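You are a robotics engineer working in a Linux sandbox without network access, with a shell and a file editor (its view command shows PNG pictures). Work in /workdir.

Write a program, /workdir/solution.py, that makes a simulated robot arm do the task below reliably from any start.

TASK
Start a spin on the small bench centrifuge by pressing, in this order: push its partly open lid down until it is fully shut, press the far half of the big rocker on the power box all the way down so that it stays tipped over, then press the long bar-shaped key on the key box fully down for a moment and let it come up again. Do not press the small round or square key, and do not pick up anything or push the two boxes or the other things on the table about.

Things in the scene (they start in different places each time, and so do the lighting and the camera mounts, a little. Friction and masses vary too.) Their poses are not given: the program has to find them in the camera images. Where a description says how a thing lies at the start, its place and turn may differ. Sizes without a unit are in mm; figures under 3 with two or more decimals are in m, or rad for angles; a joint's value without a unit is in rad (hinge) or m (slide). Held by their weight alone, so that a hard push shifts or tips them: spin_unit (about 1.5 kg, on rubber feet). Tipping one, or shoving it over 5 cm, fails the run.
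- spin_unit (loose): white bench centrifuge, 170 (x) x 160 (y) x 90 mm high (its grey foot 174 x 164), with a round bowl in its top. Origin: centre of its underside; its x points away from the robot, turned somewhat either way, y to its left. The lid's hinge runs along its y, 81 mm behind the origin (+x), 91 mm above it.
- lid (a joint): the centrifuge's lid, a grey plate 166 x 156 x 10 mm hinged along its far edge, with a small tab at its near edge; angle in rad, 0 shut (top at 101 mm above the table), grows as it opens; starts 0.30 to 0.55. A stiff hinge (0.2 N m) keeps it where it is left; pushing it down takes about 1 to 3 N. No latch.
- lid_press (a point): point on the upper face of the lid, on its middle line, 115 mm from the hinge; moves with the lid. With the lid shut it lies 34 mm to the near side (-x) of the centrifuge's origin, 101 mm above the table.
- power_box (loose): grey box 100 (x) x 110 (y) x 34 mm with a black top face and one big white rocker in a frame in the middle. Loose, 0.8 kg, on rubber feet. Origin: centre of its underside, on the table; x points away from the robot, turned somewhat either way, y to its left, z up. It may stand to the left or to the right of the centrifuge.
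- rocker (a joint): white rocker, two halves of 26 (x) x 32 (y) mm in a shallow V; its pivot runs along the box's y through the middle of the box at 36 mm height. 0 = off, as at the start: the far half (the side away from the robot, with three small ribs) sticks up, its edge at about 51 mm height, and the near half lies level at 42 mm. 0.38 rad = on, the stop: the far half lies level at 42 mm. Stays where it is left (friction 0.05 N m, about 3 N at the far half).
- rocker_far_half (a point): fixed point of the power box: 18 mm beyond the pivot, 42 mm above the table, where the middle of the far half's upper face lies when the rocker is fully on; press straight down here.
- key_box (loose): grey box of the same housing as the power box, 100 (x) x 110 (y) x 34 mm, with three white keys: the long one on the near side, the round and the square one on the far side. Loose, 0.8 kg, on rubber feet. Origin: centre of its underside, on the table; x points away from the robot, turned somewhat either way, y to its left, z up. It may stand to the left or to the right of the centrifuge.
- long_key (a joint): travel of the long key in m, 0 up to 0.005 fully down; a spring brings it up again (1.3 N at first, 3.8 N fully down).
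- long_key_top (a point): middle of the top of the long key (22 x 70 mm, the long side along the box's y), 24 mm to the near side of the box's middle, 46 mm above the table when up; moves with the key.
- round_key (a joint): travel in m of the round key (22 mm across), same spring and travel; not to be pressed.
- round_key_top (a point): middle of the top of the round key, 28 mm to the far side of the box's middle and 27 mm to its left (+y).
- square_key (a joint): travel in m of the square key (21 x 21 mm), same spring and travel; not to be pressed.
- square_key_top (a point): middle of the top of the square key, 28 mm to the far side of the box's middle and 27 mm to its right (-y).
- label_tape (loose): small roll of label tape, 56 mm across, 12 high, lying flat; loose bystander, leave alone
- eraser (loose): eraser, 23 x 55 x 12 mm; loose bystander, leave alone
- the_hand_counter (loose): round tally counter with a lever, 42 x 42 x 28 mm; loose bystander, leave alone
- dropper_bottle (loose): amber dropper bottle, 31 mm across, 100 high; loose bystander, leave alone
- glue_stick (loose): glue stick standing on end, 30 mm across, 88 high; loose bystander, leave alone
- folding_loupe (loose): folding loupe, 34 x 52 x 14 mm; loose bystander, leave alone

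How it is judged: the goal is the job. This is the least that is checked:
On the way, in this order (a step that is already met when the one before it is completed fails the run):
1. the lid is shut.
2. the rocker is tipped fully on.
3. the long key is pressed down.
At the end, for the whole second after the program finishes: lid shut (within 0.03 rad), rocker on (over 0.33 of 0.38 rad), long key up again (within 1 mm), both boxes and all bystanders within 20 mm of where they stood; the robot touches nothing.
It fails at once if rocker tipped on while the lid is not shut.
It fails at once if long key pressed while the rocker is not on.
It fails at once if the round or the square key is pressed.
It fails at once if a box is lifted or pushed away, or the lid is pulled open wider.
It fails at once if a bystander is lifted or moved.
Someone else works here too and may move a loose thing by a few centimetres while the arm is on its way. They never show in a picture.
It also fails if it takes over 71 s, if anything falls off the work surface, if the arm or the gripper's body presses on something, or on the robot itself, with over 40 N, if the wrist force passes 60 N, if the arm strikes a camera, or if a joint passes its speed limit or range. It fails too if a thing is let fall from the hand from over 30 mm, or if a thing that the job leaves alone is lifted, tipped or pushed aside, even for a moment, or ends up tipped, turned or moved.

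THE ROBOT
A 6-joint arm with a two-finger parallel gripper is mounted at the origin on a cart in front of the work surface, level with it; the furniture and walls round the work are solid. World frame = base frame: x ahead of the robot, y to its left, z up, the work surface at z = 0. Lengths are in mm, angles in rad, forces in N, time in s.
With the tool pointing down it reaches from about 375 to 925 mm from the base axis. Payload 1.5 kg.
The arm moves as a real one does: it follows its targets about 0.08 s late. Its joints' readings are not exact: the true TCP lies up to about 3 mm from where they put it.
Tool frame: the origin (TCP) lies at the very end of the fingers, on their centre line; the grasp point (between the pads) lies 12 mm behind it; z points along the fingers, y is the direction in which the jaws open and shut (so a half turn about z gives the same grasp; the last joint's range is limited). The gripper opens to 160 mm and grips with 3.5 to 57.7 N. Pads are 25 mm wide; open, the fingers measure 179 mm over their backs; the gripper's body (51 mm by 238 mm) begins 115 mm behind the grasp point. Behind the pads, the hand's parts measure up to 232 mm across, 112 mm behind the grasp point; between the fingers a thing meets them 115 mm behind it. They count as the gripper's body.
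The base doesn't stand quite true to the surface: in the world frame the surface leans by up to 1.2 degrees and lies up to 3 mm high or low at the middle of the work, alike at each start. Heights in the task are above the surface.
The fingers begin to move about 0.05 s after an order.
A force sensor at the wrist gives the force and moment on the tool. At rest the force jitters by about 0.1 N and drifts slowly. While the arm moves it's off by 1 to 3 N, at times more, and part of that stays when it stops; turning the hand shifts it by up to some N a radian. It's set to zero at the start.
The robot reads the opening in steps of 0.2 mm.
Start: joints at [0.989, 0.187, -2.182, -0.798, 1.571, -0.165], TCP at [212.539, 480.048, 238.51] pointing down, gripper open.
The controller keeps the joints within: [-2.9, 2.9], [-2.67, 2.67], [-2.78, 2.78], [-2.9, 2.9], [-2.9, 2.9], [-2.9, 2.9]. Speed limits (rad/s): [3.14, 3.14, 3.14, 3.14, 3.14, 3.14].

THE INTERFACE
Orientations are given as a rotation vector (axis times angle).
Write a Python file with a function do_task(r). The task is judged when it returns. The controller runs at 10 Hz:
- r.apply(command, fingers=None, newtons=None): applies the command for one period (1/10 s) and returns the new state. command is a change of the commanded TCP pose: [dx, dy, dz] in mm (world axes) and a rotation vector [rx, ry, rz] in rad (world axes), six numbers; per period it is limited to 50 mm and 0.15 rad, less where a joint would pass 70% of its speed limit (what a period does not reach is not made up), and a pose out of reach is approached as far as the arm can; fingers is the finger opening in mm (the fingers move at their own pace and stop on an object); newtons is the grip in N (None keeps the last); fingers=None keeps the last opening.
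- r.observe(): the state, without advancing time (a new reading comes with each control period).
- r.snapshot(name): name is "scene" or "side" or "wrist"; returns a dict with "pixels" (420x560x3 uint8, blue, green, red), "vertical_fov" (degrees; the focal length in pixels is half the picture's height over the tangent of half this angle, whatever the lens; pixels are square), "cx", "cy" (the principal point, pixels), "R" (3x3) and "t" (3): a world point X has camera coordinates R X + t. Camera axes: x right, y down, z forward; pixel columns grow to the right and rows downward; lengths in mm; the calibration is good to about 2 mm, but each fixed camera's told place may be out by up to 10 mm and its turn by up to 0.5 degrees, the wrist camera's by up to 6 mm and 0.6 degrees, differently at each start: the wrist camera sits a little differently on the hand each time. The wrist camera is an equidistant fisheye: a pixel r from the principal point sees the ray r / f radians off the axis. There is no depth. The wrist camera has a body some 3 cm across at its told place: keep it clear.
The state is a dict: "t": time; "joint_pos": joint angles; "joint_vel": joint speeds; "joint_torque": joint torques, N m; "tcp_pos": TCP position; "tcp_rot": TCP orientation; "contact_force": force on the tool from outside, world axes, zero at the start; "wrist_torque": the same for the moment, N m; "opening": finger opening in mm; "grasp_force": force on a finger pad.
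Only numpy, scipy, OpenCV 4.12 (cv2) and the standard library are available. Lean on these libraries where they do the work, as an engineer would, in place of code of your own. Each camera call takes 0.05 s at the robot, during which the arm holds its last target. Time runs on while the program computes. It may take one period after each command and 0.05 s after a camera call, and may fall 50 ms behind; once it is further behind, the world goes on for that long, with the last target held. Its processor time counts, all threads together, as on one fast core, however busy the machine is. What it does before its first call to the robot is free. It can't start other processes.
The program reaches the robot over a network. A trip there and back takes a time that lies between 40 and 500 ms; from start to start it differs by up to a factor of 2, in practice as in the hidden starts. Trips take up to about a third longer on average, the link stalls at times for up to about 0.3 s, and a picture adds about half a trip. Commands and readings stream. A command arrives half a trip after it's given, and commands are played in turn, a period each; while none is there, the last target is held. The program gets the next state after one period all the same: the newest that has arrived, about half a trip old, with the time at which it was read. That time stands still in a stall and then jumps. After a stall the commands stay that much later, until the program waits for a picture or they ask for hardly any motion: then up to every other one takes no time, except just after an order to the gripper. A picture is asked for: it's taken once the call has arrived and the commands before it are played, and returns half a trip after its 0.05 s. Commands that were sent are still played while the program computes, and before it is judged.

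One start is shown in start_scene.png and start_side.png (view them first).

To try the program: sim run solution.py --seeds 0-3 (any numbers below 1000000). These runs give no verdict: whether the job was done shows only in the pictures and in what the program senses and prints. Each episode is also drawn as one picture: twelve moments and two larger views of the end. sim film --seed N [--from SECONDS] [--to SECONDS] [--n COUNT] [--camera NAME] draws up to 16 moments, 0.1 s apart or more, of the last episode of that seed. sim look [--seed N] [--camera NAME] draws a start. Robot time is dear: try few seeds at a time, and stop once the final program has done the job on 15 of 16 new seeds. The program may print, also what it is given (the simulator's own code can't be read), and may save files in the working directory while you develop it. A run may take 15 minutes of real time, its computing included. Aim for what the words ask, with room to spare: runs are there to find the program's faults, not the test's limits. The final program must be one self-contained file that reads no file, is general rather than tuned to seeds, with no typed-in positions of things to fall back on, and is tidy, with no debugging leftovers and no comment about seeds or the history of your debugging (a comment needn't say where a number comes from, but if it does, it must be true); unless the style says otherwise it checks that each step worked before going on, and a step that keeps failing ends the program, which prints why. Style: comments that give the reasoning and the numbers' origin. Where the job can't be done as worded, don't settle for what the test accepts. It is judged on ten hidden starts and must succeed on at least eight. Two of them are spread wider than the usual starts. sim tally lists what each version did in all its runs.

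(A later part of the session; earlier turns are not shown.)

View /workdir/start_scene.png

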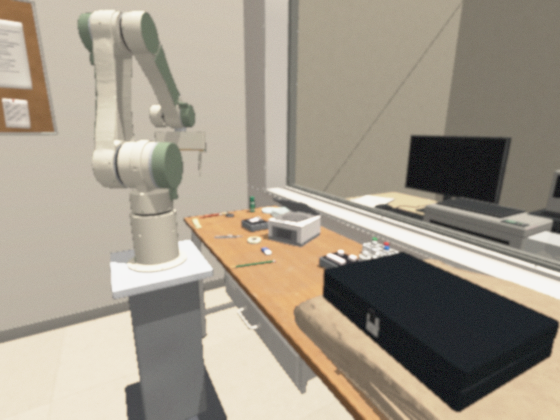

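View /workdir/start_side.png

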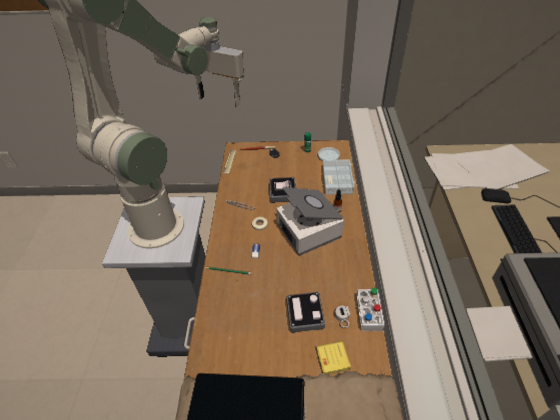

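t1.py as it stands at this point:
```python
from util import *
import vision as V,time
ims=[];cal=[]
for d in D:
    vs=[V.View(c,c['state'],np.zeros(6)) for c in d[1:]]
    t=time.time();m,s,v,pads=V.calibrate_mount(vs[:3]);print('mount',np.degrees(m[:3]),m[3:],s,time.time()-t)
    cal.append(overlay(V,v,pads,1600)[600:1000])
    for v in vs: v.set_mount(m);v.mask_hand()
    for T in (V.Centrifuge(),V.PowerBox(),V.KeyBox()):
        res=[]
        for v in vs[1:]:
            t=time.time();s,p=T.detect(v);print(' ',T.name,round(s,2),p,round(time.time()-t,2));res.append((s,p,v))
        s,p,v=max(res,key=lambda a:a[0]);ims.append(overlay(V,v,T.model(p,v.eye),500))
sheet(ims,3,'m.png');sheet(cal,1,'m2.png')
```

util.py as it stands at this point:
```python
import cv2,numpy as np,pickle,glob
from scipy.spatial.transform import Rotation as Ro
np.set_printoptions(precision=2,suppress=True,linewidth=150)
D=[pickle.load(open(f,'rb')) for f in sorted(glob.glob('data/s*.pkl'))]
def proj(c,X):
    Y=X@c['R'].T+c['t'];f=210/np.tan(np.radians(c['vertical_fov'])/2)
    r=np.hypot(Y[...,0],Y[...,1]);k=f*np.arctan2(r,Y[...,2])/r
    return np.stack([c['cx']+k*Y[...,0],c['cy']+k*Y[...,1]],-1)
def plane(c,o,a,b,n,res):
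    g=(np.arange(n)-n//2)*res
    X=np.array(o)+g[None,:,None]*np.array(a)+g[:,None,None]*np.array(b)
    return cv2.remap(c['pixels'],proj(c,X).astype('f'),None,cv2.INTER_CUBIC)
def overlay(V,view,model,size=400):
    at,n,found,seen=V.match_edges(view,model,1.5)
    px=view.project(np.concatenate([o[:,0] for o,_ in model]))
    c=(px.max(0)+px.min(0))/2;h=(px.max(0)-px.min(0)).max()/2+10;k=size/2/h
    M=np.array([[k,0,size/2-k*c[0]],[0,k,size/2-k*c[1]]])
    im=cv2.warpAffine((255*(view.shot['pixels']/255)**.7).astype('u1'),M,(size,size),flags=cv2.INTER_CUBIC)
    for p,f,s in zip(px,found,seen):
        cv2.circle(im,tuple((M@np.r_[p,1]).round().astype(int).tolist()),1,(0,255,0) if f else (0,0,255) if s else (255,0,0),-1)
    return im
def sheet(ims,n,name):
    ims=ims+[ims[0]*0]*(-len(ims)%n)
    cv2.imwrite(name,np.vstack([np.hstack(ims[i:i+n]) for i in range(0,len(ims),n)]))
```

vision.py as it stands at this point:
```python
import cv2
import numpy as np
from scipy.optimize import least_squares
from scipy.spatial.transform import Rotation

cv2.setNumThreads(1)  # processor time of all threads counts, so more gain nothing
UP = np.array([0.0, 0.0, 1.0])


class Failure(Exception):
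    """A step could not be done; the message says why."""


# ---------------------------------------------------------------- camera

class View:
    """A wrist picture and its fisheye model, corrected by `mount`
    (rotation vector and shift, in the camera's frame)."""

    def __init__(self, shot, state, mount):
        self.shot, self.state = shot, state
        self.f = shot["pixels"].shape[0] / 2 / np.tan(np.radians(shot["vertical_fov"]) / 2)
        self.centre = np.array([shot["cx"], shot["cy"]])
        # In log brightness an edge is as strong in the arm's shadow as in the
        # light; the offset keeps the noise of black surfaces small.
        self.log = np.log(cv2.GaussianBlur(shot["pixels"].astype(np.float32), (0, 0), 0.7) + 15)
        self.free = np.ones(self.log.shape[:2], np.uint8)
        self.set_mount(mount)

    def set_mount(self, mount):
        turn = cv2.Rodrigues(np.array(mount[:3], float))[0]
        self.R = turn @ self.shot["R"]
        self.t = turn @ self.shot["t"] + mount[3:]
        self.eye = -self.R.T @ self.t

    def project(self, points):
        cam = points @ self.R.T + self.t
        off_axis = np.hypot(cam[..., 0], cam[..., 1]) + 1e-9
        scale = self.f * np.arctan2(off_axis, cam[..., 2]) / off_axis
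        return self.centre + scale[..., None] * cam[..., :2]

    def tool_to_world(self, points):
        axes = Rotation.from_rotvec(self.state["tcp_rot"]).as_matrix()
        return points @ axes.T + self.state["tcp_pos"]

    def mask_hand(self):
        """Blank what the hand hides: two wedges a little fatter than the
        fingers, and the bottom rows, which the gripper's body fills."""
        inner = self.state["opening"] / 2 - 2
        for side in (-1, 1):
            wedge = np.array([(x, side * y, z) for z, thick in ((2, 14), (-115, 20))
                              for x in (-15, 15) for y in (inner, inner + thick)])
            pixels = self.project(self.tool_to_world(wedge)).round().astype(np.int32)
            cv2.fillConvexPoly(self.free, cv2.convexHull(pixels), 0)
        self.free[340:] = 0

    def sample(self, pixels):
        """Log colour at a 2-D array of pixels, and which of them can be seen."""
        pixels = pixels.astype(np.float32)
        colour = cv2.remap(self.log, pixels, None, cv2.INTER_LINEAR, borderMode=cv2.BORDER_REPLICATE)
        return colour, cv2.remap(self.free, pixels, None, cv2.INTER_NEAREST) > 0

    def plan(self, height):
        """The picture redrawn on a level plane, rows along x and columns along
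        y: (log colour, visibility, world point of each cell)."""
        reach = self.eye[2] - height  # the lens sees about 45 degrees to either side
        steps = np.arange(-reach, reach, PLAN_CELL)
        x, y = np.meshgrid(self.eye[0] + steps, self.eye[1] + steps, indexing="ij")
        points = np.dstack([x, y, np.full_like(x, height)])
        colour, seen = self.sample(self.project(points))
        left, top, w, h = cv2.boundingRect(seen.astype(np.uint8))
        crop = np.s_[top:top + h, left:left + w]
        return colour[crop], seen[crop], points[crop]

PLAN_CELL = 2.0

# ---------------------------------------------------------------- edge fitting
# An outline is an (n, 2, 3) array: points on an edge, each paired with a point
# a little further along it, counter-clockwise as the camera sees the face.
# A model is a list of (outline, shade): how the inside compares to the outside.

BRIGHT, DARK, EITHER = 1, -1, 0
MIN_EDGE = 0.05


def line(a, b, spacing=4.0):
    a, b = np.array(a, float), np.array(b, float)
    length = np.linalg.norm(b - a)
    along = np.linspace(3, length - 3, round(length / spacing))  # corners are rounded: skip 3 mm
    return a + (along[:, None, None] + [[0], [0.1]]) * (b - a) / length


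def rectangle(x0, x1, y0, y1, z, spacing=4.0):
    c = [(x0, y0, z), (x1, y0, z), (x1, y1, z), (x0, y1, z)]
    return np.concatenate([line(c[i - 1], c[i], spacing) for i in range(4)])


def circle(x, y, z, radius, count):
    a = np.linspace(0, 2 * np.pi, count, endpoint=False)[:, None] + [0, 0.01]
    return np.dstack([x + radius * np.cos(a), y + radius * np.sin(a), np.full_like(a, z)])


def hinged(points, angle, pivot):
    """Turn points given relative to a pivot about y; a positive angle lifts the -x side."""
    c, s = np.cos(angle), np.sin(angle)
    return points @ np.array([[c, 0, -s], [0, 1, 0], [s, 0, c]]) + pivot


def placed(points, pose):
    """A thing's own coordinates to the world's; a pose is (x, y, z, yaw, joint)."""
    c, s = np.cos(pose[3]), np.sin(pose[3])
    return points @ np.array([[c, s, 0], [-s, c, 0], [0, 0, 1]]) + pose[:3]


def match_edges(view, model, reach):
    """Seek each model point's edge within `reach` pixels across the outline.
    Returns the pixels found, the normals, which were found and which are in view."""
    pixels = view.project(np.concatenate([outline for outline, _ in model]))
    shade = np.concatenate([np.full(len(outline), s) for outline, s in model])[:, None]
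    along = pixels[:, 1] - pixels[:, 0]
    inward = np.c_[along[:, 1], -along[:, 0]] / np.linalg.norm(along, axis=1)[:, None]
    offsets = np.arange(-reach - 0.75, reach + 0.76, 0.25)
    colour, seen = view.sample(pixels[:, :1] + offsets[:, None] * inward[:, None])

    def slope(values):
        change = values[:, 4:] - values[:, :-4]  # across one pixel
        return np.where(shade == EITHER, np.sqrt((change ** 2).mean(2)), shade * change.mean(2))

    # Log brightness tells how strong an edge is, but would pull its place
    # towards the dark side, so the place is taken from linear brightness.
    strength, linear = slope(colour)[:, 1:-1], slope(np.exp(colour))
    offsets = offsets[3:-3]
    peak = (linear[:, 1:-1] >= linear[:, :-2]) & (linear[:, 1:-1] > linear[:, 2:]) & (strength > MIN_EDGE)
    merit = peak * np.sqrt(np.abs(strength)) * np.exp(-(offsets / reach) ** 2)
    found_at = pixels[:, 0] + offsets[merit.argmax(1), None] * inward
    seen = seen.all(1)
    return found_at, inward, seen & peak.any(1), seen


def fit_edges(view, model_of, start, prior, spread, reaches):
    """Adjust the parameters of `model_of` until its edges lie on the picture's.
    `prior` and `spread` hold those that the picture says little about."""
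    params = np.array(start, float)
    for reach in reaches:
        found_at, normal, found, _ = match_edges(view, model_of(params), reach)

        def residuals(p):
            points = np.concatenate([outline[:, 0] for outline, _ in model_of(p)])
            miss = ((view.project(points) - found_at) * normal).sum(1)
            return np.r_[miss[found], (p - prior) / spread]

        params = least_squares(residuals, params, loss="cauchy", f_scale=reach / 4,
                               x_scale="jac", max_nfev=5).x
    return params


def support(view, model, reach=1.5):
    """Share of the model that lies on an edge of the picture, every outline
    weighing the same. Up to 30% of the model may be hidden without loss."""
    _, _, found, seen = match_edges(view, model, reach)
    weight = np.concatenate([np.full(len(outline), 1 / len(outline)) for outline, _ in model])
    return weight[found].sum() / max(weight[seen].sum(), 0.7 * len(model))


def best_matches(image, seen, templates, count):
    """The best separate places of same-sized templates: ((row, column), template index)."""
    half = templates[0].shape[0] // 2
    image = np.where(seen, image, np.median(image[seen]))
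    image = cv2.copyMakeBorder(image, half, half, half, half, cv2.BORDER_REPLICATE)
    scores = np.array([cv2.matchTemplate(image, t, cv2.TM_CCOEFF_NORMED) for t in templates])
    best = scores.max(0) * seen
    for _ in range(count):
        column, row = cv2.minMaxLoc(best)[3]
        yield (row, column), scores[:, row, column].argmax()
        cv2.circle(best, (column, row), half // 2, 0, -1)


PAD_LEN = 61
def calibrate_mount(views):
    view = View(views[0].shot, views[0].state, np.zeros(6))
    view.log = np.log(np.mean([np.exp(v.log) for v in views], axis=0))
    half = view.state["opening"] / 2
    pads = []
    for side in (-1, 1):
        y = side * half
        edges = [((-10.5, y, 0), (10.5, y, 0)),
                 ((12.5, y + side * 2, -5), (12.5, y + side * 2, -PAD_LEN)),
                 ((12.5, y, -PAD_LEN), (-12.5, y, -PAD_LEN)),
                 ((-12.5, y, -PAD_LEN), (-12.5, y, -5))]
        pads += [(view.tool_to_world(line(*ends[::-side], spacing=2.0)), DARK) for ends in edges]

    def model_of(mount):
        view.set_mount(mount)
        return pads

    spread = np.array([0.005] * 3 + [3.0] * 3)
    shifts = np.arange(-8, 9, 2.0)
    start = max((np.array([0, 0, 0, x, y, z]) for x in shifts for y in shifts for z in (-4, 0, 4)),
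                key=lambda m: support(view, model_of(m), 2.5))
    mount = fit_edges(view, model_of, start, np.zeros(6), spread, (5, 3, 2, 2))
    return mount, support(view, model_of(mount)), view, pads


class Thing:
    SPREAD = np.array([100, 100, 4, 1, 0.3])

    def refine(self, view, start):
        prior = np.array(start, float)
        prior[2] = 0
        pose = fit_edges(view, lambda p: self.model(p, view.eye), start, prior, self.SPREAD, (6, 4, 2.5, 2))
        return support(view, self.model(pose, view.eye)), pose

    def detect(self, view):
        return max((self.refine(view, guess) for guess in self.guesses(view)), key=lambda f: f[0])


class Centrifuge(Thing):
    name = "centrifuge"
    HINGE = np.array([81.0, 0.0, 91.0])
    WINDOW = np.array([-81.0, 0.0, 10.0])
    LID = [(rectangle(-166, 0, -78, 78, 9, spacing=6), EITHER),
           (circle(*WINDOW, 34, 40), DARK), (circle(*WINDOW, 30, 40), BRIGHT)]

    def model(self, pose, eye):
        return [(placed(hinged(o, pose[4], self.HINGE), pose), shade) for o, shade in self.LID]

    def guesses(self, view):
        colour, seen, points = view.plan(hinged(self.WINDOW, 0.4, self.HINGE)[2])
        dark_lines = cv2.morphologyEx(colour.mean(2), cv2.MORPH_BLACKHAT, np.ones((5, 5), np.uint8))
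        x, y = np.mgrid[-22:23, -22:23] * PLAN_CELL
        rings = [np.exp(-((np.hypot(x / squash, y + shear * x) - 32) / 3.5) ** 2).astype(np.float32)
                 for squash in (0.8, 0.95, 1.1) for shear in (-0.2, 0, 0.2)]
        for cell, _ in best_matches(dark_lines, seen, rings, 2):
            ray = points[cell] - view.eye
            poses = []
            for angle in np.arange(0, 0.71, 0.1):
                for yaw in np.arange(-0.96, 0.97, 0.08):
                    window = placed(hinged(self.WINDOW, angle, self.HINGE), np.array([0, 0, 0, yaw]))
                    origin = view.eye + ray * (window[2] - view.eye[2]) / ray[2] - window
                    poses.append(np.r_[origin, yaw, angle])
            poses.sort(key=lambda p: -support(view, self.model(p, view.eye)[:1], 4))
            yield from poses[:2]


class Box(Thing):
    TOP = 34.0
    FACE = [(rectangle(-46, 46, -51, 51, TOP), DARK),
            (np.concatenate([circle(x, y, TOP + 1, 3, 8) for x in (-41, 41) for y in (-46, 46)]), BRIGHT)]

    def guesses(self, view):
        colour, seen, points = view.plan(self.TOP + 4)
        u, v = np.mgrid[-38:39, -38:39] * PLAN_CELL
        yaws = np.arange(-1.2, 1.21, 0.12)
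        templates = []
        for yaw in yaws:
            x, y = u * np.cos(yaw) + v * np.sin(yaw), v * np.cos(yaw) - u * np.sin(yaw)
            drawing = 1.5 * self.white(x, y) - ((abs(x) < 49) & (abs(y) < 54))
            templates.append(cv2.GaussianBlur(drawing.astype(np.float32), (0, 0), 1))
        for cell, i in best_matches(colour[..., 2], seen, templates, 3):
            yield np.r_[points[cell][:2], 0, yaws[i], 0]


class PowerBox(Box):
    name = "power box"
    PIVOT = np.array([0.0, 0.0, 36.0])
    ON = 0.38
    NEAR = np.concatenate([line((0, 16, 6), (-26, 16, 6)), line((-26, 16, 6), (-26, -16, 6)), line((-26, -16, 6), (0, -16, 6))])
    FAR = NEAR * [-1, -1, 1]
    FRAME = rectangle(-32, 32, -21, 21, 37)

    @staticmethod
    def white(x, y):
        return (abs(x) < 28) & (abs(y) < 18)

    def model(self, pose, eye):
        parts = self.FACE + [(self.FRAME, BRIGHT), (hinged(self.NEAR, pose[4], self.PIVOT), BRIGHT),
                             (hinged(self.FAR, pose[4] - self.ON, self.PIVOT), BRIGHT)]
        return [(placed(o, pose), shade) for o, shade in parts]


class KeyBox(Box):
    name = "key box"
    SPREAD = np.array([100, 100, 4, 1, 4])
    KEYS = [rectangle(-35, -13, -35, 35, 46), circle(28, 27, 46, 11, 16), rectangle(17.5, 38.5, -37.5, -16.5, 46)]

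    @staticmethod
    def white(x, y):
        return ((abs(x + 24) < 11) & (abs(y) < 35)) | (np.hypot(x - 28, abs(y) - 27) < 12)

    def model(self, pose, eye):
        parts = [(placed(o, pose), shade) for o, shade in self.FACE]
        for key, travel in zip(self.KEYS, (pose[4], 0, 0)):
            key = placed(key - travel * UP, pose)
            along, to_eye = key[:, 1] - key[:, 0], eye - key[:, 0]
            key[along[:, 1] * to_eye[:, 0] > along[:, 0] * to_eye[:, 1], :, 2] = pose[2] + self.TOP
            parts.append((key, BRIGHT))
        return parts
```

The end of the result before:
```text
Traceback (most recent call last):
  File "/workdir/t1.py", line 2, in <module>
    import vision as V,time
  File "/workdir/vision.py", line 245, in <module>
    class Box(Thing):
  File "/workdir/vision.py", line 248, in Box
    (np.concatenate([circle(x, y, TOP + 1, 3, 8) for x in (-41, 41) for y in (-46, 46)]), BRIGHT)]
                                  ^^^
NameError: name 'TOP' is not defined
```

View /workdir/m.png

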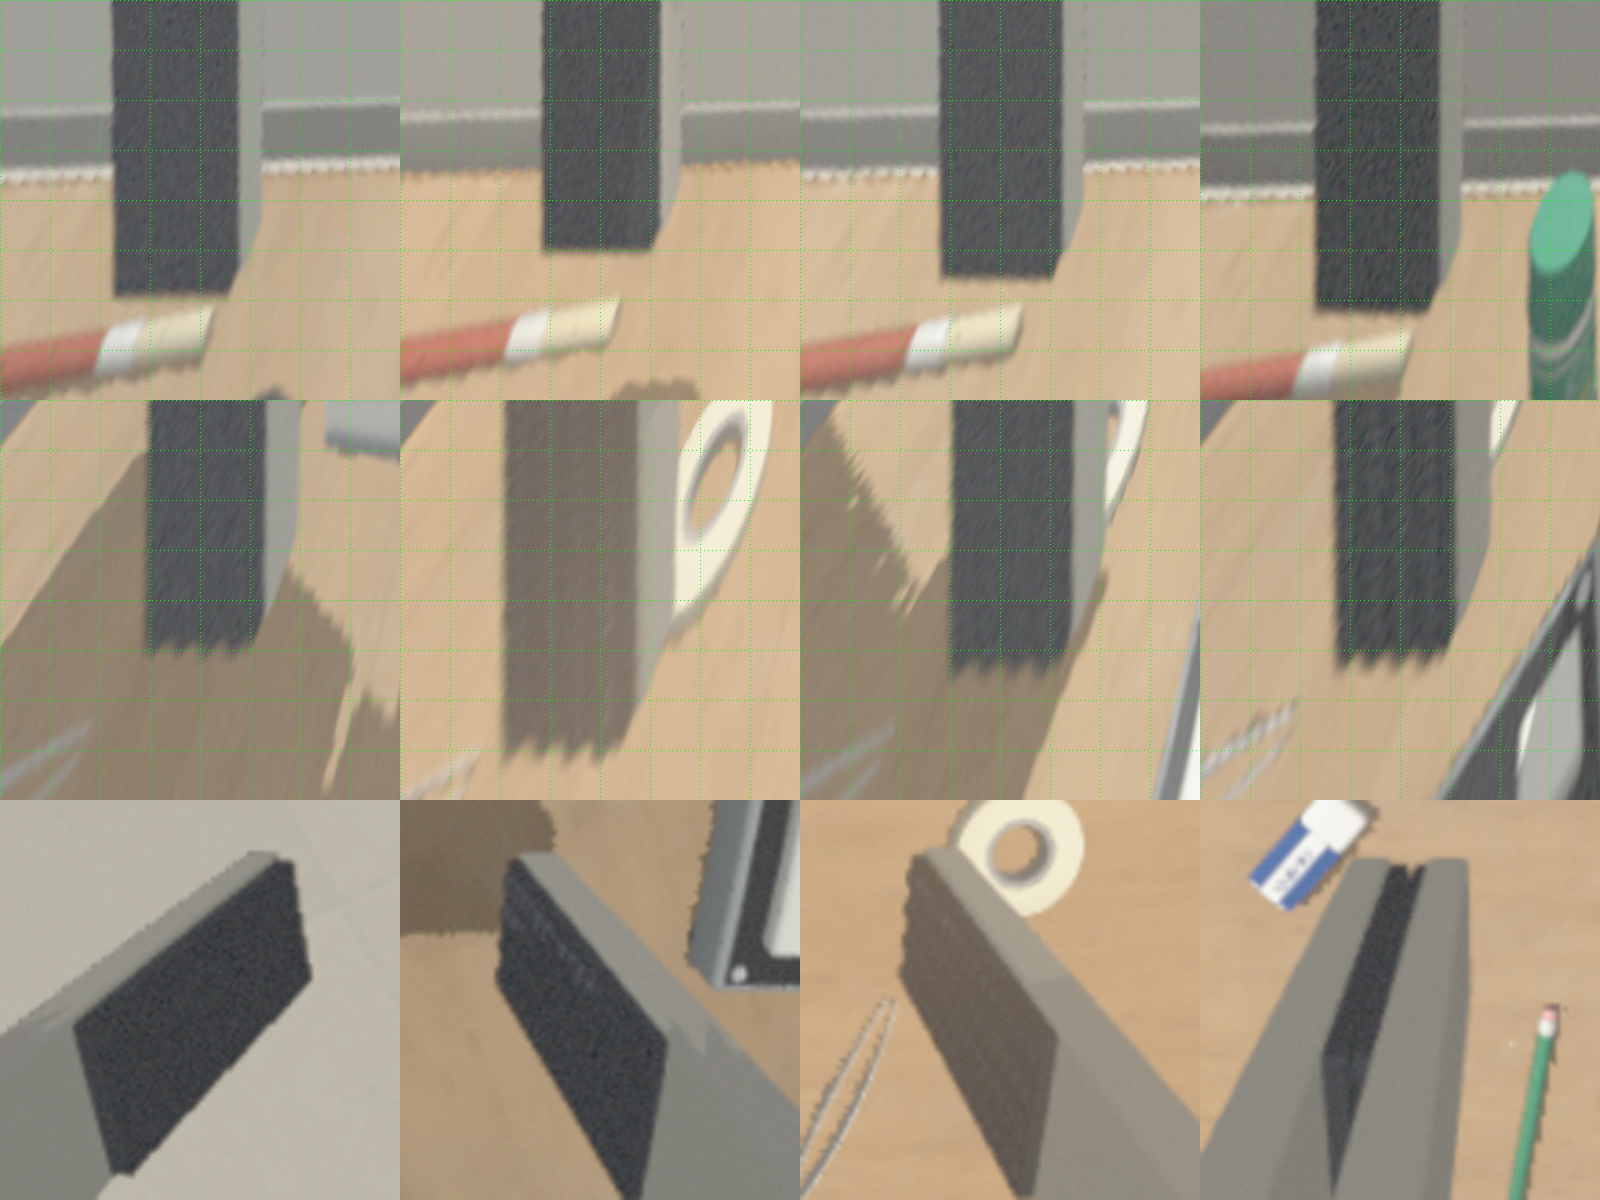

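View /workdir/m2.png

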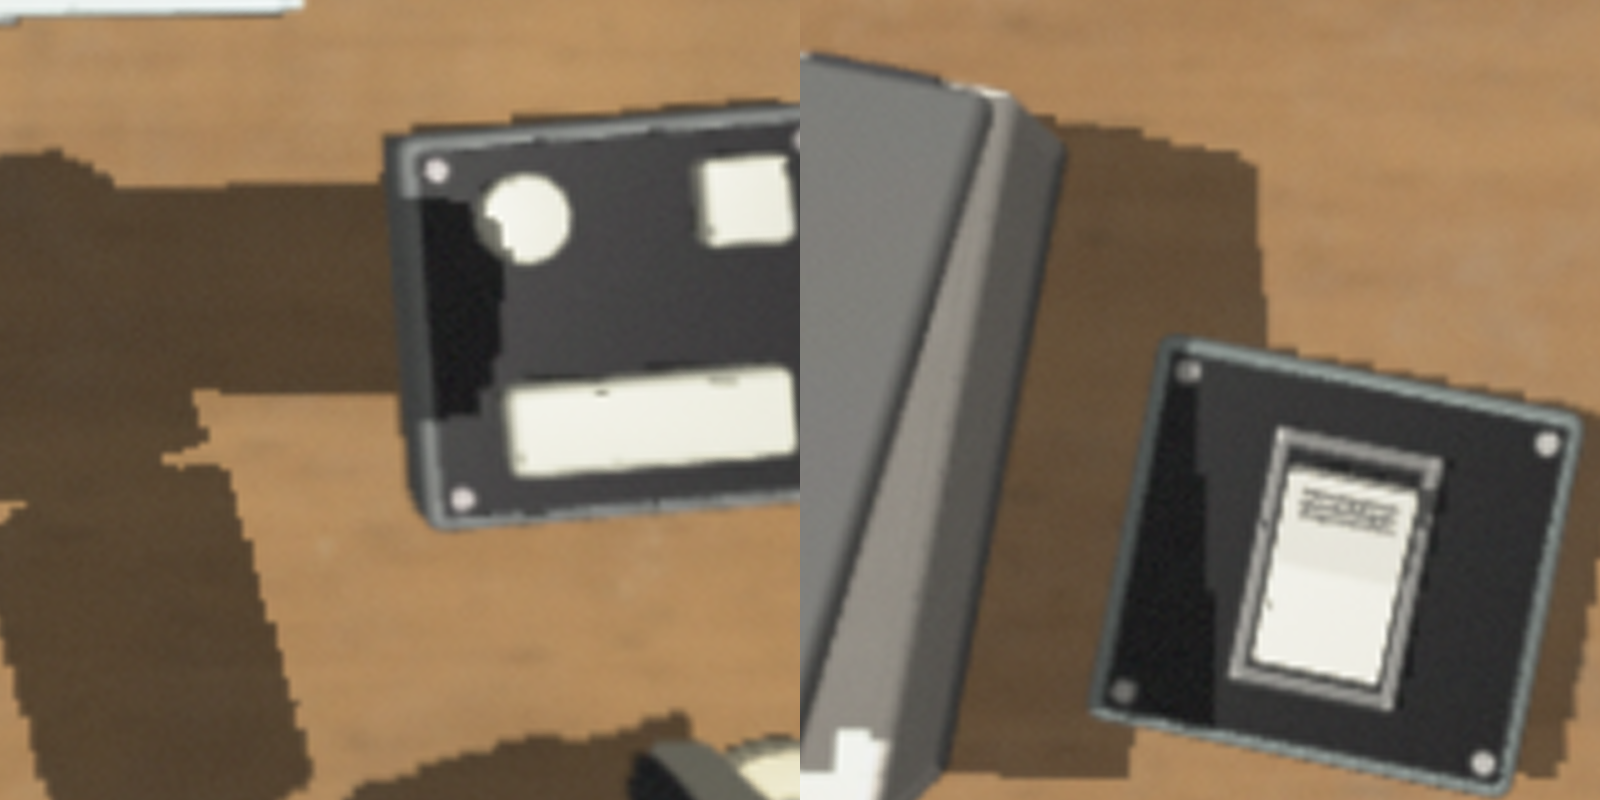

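```bash
cd /workdir; sed -i 's/circle(x, y, TOP + 1, 3, 8)/circle(x, y, 35, 3, 8)/' vision.py; python3 t1.py && python3 -c "
import cv2,numpy as np
cv2.imwrite('m.png',cv2.imread('m.png')[:1500])"
```

View /workdir/m.png

View /workdir/m2.png

```text
mount [-0.02 -0.04 -0.34] [ 2.    4.69 -3.01] 0.5223214285714286 0.2013871669769287
  centrifuge 0.87 [515.48 -56.2   -5.96   0.06   0.29] 0.33
  centrifuge 0.8 [513.26 -55.65  -2.05   0.06   0.27] 0.33
  centrifuge 0.77 [511.46 -57.47  -0.81   0.05   0.27] 0.33
  power box 0.19 [502.48  59.92 -17.49   0.46  -0.03] 0.13
  power box 0.98 [ 447.14 -374.65   -8.97   -0.03    0.13] 0.15
  power box 1.0 [ 444.58 -372.99   -7.76   -0.03    0.14] 0.15
  key box 0.87 [437.44 301.87  -7.73  -0.49   1.72] 0.15
  key box 0.27 [ 461.96 -355.15    0.59    0.93   10.02] 0.16
  key box 0.52 [ 444.45 -372.94   -8.23   -0.03   12.96] 0.15
mount [-0.02  0.03  0.15] [-3.63  3.15 -2.39] 0.5089285714285714 0.15736150741577148
  centrifuge 0.59 [ 541.57 -149.79   15.89    0.38    0.47] 0.32
  centrifuge 0.88 [ 535.19 -167.58   -0.98    0.38    0.46] 0.34
  centrifuge 0.8 [ 530.43 -167.88   -3.04    0.37    0.45] 0.32
  power box 0.37 [361.18 230.     9.77  -1.31   0.19] 0.13
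  power box 0.97 [ 437.4  -482.38   -5.27   -0.13    0.1 ] 0.14
  power box 1.0 [ 432.5  -481.88   -5.97   -0.13    0.1 ] 0.14
  key box 0.91 [384.53 241.38  -8.39   0.41   2.35] 0.15
  key box 0.91 [379.   240.99  -9.51   0.41   2.59] 0.15
  key box 0.98 [374.43 242.24  -9.32   0.42   2.87] 0.15
mount [-0.09 -0.05 -0.06] [ 0.75  1.43 -4.49] 0.5044642857142857 0.15157508850097656
  centrifuge 0.95 [ 537.68 -120.25    2.46   -0.01    0.42] 0.34
  centrifuge 0.86 [ 535.87 -122.9     2.95   -0.02    0.39] 0.34
  centrifuge 0.81 [ 530.68 -124.95   -0.33   -0.02    0.39] 0.33
  power box 0.41 [551.32  72.33  -3.94   0.08   0.89] 0.13
  power box 0.99 [ 474.17 -360.37   -5.04   -0.55    0.04] 0.13
  power box 0.99 [ 470.46 -360.02   -6.17   -0.54    0.05] 0.14
  key box 0.89 [551.12  72.26  -4.37   0.08   2.83] 0.14
  key box 0.97 [547.35  71.06  -5.13   0.08   3.54] 0.15
  key box 0.97 [543.62  71.77  -6.11   0.08   2.4 ] 0.15
mount [ 0.03 -0.05  0.65] [ 2.49  5.53 -0.09] 0.6250000000000001 0.15253114700317383
  centrifuge 0.96 [609.23 -49.09  14.21  -0.18   0.48] 0.32
  centrifuge 0.79 [607.72 -62.71  -0.28  -0.18   0.42] 0.33
  centrifuge 0.76 [601.97 -63.62  -1.75  -0.19   0.44] 0.32
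  power box 0.21 [720.02  51.41  24.97   0.13  -0.34] 0.14
  power box 1.0 [ 568.35 -231.64   -2.74   -0.19    0.07] 0.15
  power box 1.0 [ 563.1  -230.74   -6.04   -0.19    0.09] 0.14
  key box 0.98 [496.27 124.05  -5.92  -0.67   2.28] 0.14
  key box 0.8 [490.49 123.2   -9.52  -0.67   1.73] 0.16
  key box 0.85 [485.5  123.78  -8.91  -0.67   3.25] 0.15
```

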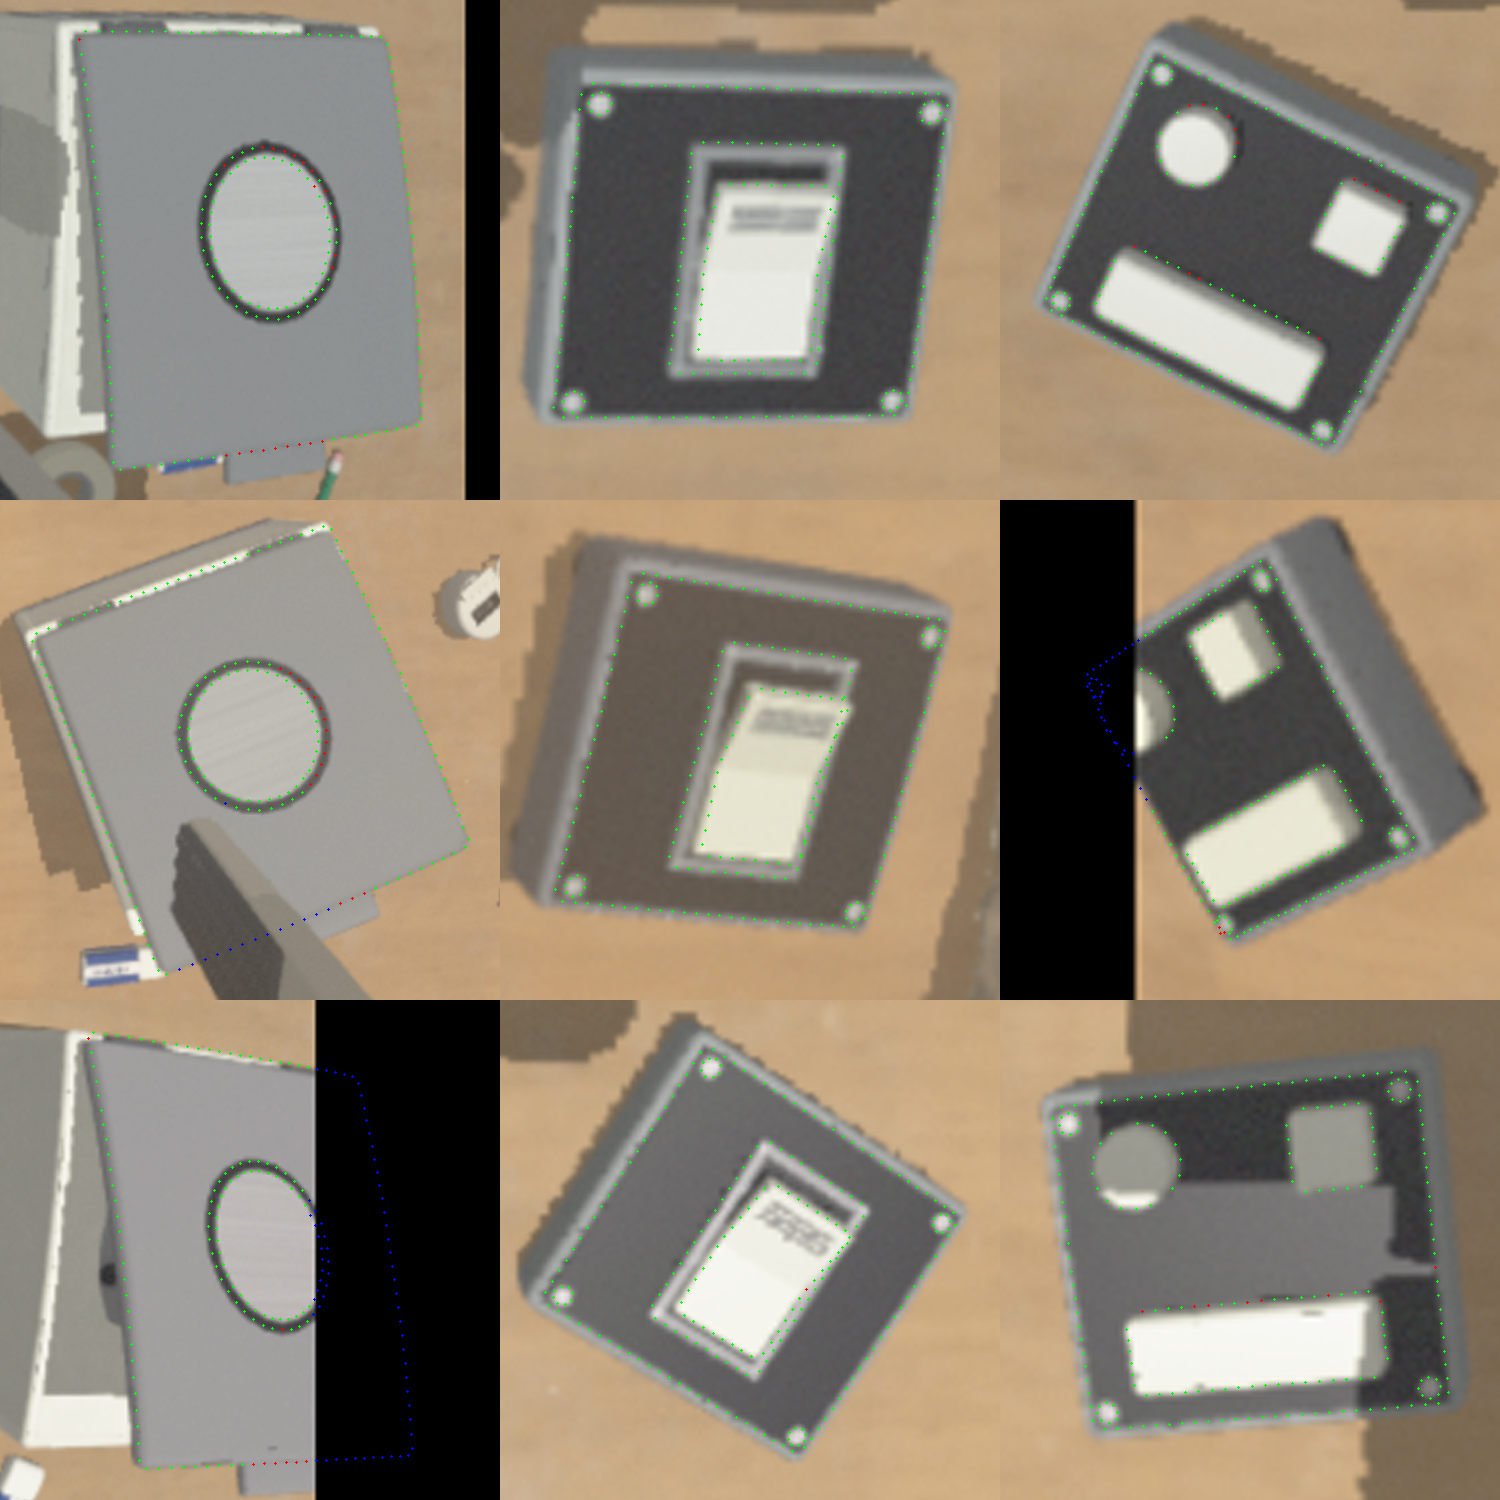

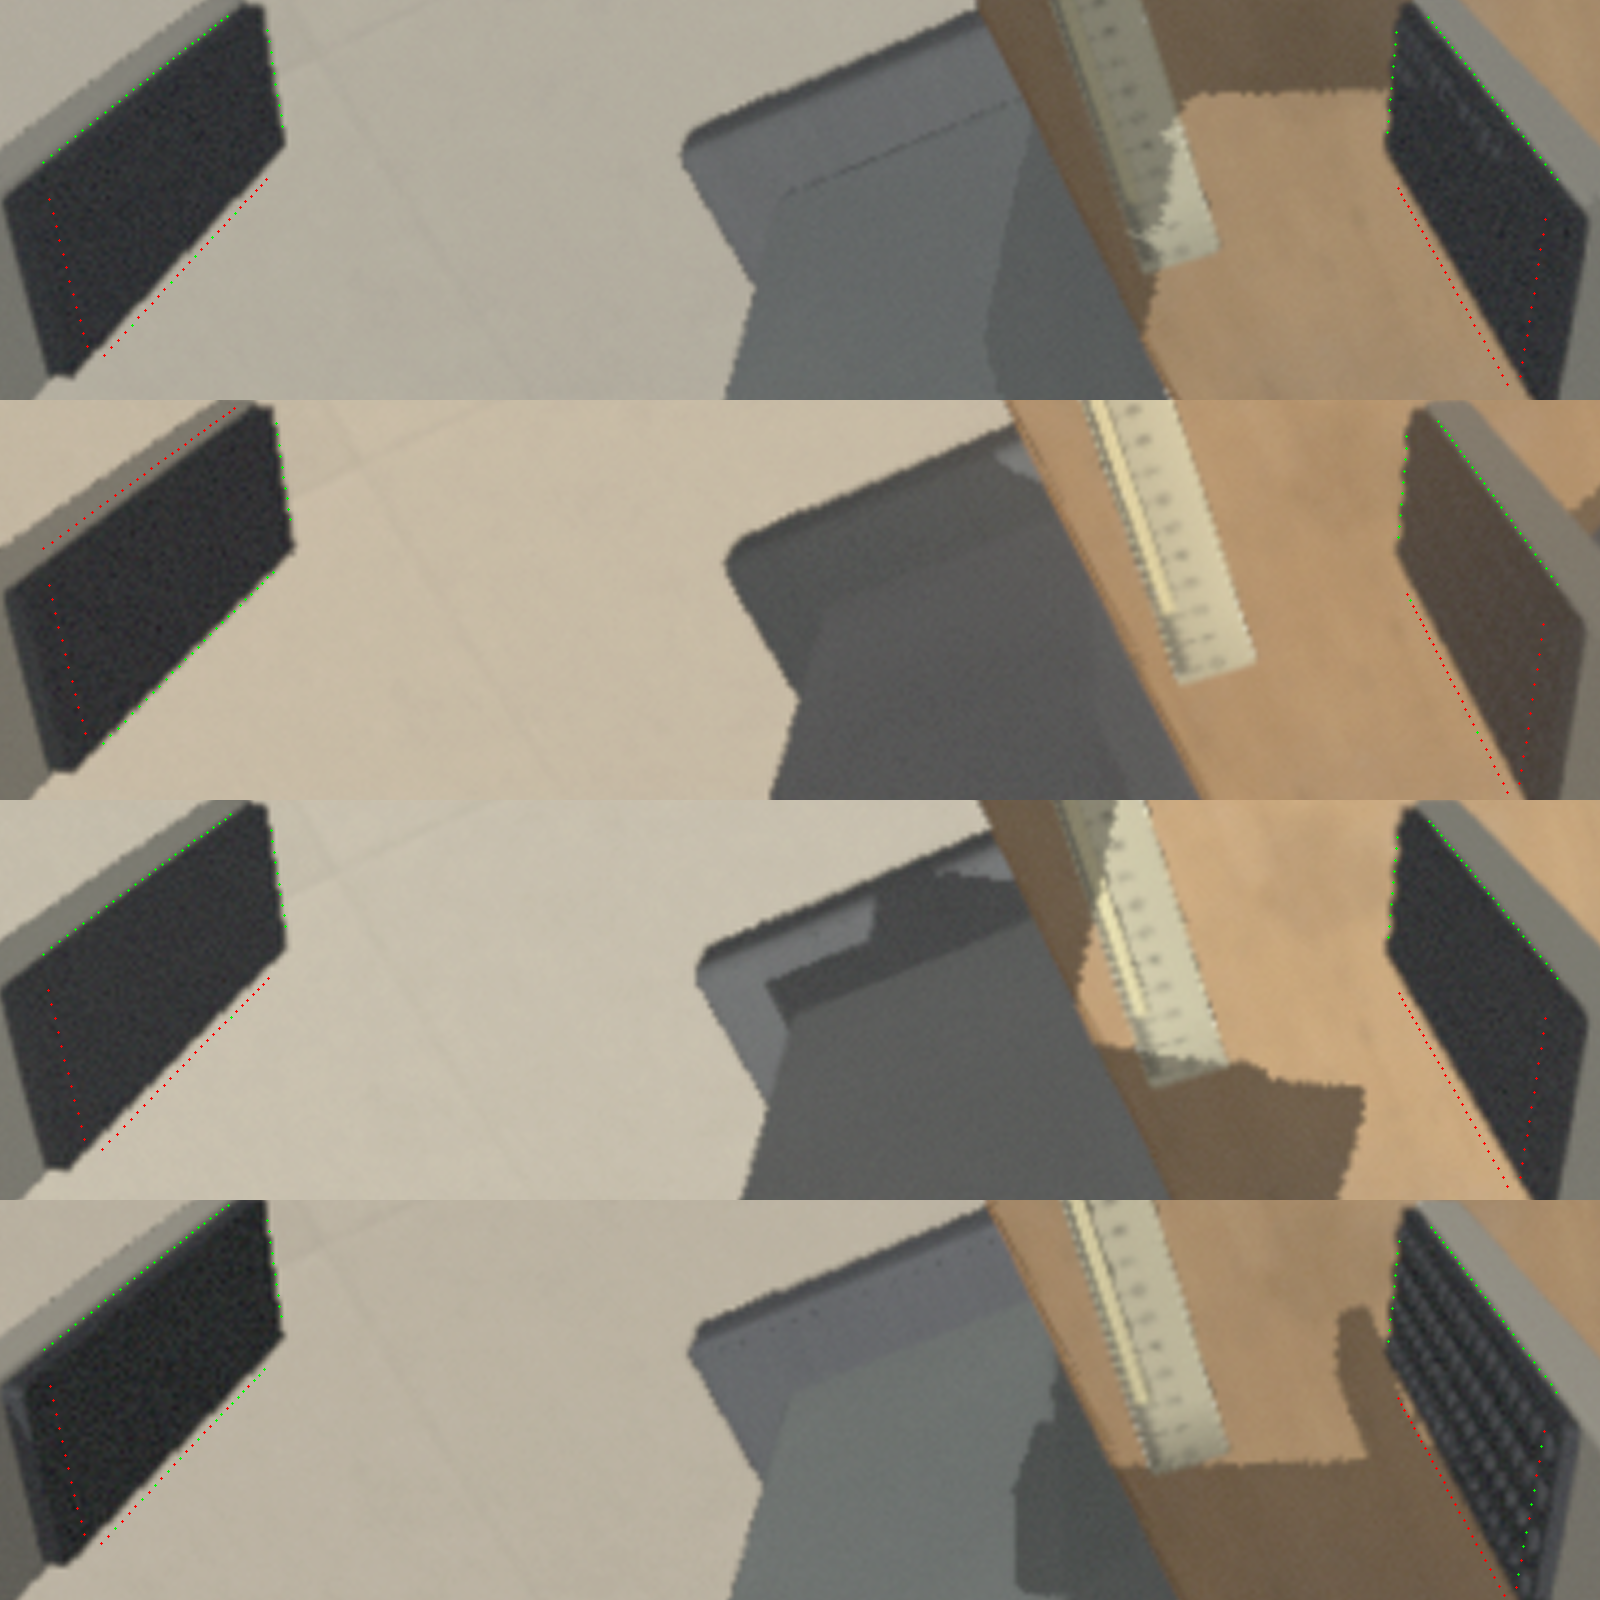

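```bash
cd /workdir; cat > t2.py <<'E'
from util import *
import vision as V
from scipy.optimize import least_squares
def pads(view,sh,closed=False):
    w,d,L,z0,d2=sh;half=view.state['opening']/2;out=[]
    for side in(-1,1):
        y=side*half
        E=[((-w+1,y,z0),(w-1,y,z0)),((w,y+side*d,-5),(w,y+side*d,-66)),((w,y+side*d2,-L),(-w,y+side*d2,-L)),((-w,y,-66),(-w,y,-5))]
        if closed:E=E[1:2]
        for e in E:
            a,b=np.array(e[::-side],float);u=np.linspace(.1,.9,20)[:,None,None]+[[0],[.01]]
            out.append((view.tool_to_world(a+u*(b-a)),V.DARK))
    return out
VS=[]
for d in D:
    vs=[V.View(c,c['state'],np.zeros(6)) for c in d[1:]]
    vs[0].log=np.log(np.mean([np.exp(v.log) for v in vs[:3]],0));VS.append((vs[0],vs[3]))
p=np.r_[11,2,68,0,2, 0,0,0,2,4.7,-3, 0,0,0,-3.6,3.5,-2.4, 0,0,0,.7,1.4,-4.5, 0,0,.01,2.5,5.5,0]
for reach in(7,5,3,2,2):
    M=[]
    for i,vv in enumerate(VS):
        for j,v in enumerate(vv):
            v.set_mount(p[5+6*i:11+6*i]);M.append(V.match_edges(v,pads(v,p[:5],j),reach))
    def res(p):
        o=[[p[3]/.2,(p[4]-p[1])/.3]]
        for i,vv in enumerate(VS):
            m=p[5+6*i:11+6*i];o.append(m/([.005]*3+[3]*3)*.5)
            for j,v in enumerate(vv):
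                v.set_mount(m);at,n,f,_=M[2*i+j]
                o.append((((v.project(np.concatenate([a[:,0] for a,_ in pads(v,p[:5],j)]))-at)*n).sum(1))[f])
        return np.concatenate(o)
    r=least_squares(res,p,loss='soft_l1',f_scale=.5,x_scale='jac');p=r.x;print(p[:5],np.std(r.fun),len(r.fun))
m=p[5:].reshape(4,6);print(np.c_[np.degrees(m[:,:3]),m[:,3:]])
sheet([overlay(V,v[0],pads(v[0],p[:5]),1600)[580:1020] for v in VS],1,'m2.png')
for d,mm in zip(D,m):
    vs=[V.View(c,c['state'],mm) for c in d[2:]]
    for T in (V.PowerBox(),V.KeyBox()):
        for v in vs:
            v.mask_hand();s,q=T.detect(v)
            if s>.7:print(T.name,q)
E
python3 t2.py
```

View /workdir/m2.png

```text
[11.34  2.7  67.06 -0.01  2.31] 0.33433336906947736 826
[11.34  2.7  67.08 -0.01  2.3 ] 0.3362779923458389 826
[11.34  2.7  67.14 -0.01  2.26] 0.32996253159119276 826
[11.33  2.71 67.06 -0.01  2.3 ] 0.33101502594972076 826
[11.34  2.7  67.18 -0.01  2.24] 0.33414801573216746 826
[[-0.03 -0.16 -0.42  2.35  4.06 -2.92]
 [-0.08  0.12 -0.34 -4.18  2.85 -2.34]
 [-0.03  0.09 -0.22  0.05  0.89 -4.72]
 [ 0.06  0.41  0.19  0.18  4.7  -0.18]]
power box [ 446.45 -375.18   -7.79   -0.04    0.13]
power box [ 444.02 -373.53   -6.97   -0.03    0.14]
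key box [436.98 301.31  -7.88  -0.49   1.78]
power box [ 433.53 -481.58   -5.23   -0.14    0.09]
power box [ 430.5  -481.05   -5.53   -0.14    0.13]
key box [385.   242.37  -8.57   0.4    2.16]
key box [380.79 242.96 -10.91   0.41   2.43]
key box [378.89 242.81  -9.01   0.41   3.03]
power box [ 471.95 -359.81   -5.59   -0.55    0.04]
power box [ 468.92 -359.52   -6.52   -0.55    0.06]
key box [549.65  72.48  -4.64   0.08   2.91]
key box [546.61  71.5   -4.98   0.08   3.41]
key box [543.52  72.04  -5.78   0.08   2.17]
power box [ 565.14 -230.54   -4.3    -0.2     0.06]
power box [ 561.91 -229.95   -6.07   -0.2     0.08]
key box [494.36 125.44  -6.22  -0.68   2.56]
key box [490.95 125.11  -8.    -0.68   1.81]
key box [488.04 124.57  -5.61  -0.68   3.32]
```

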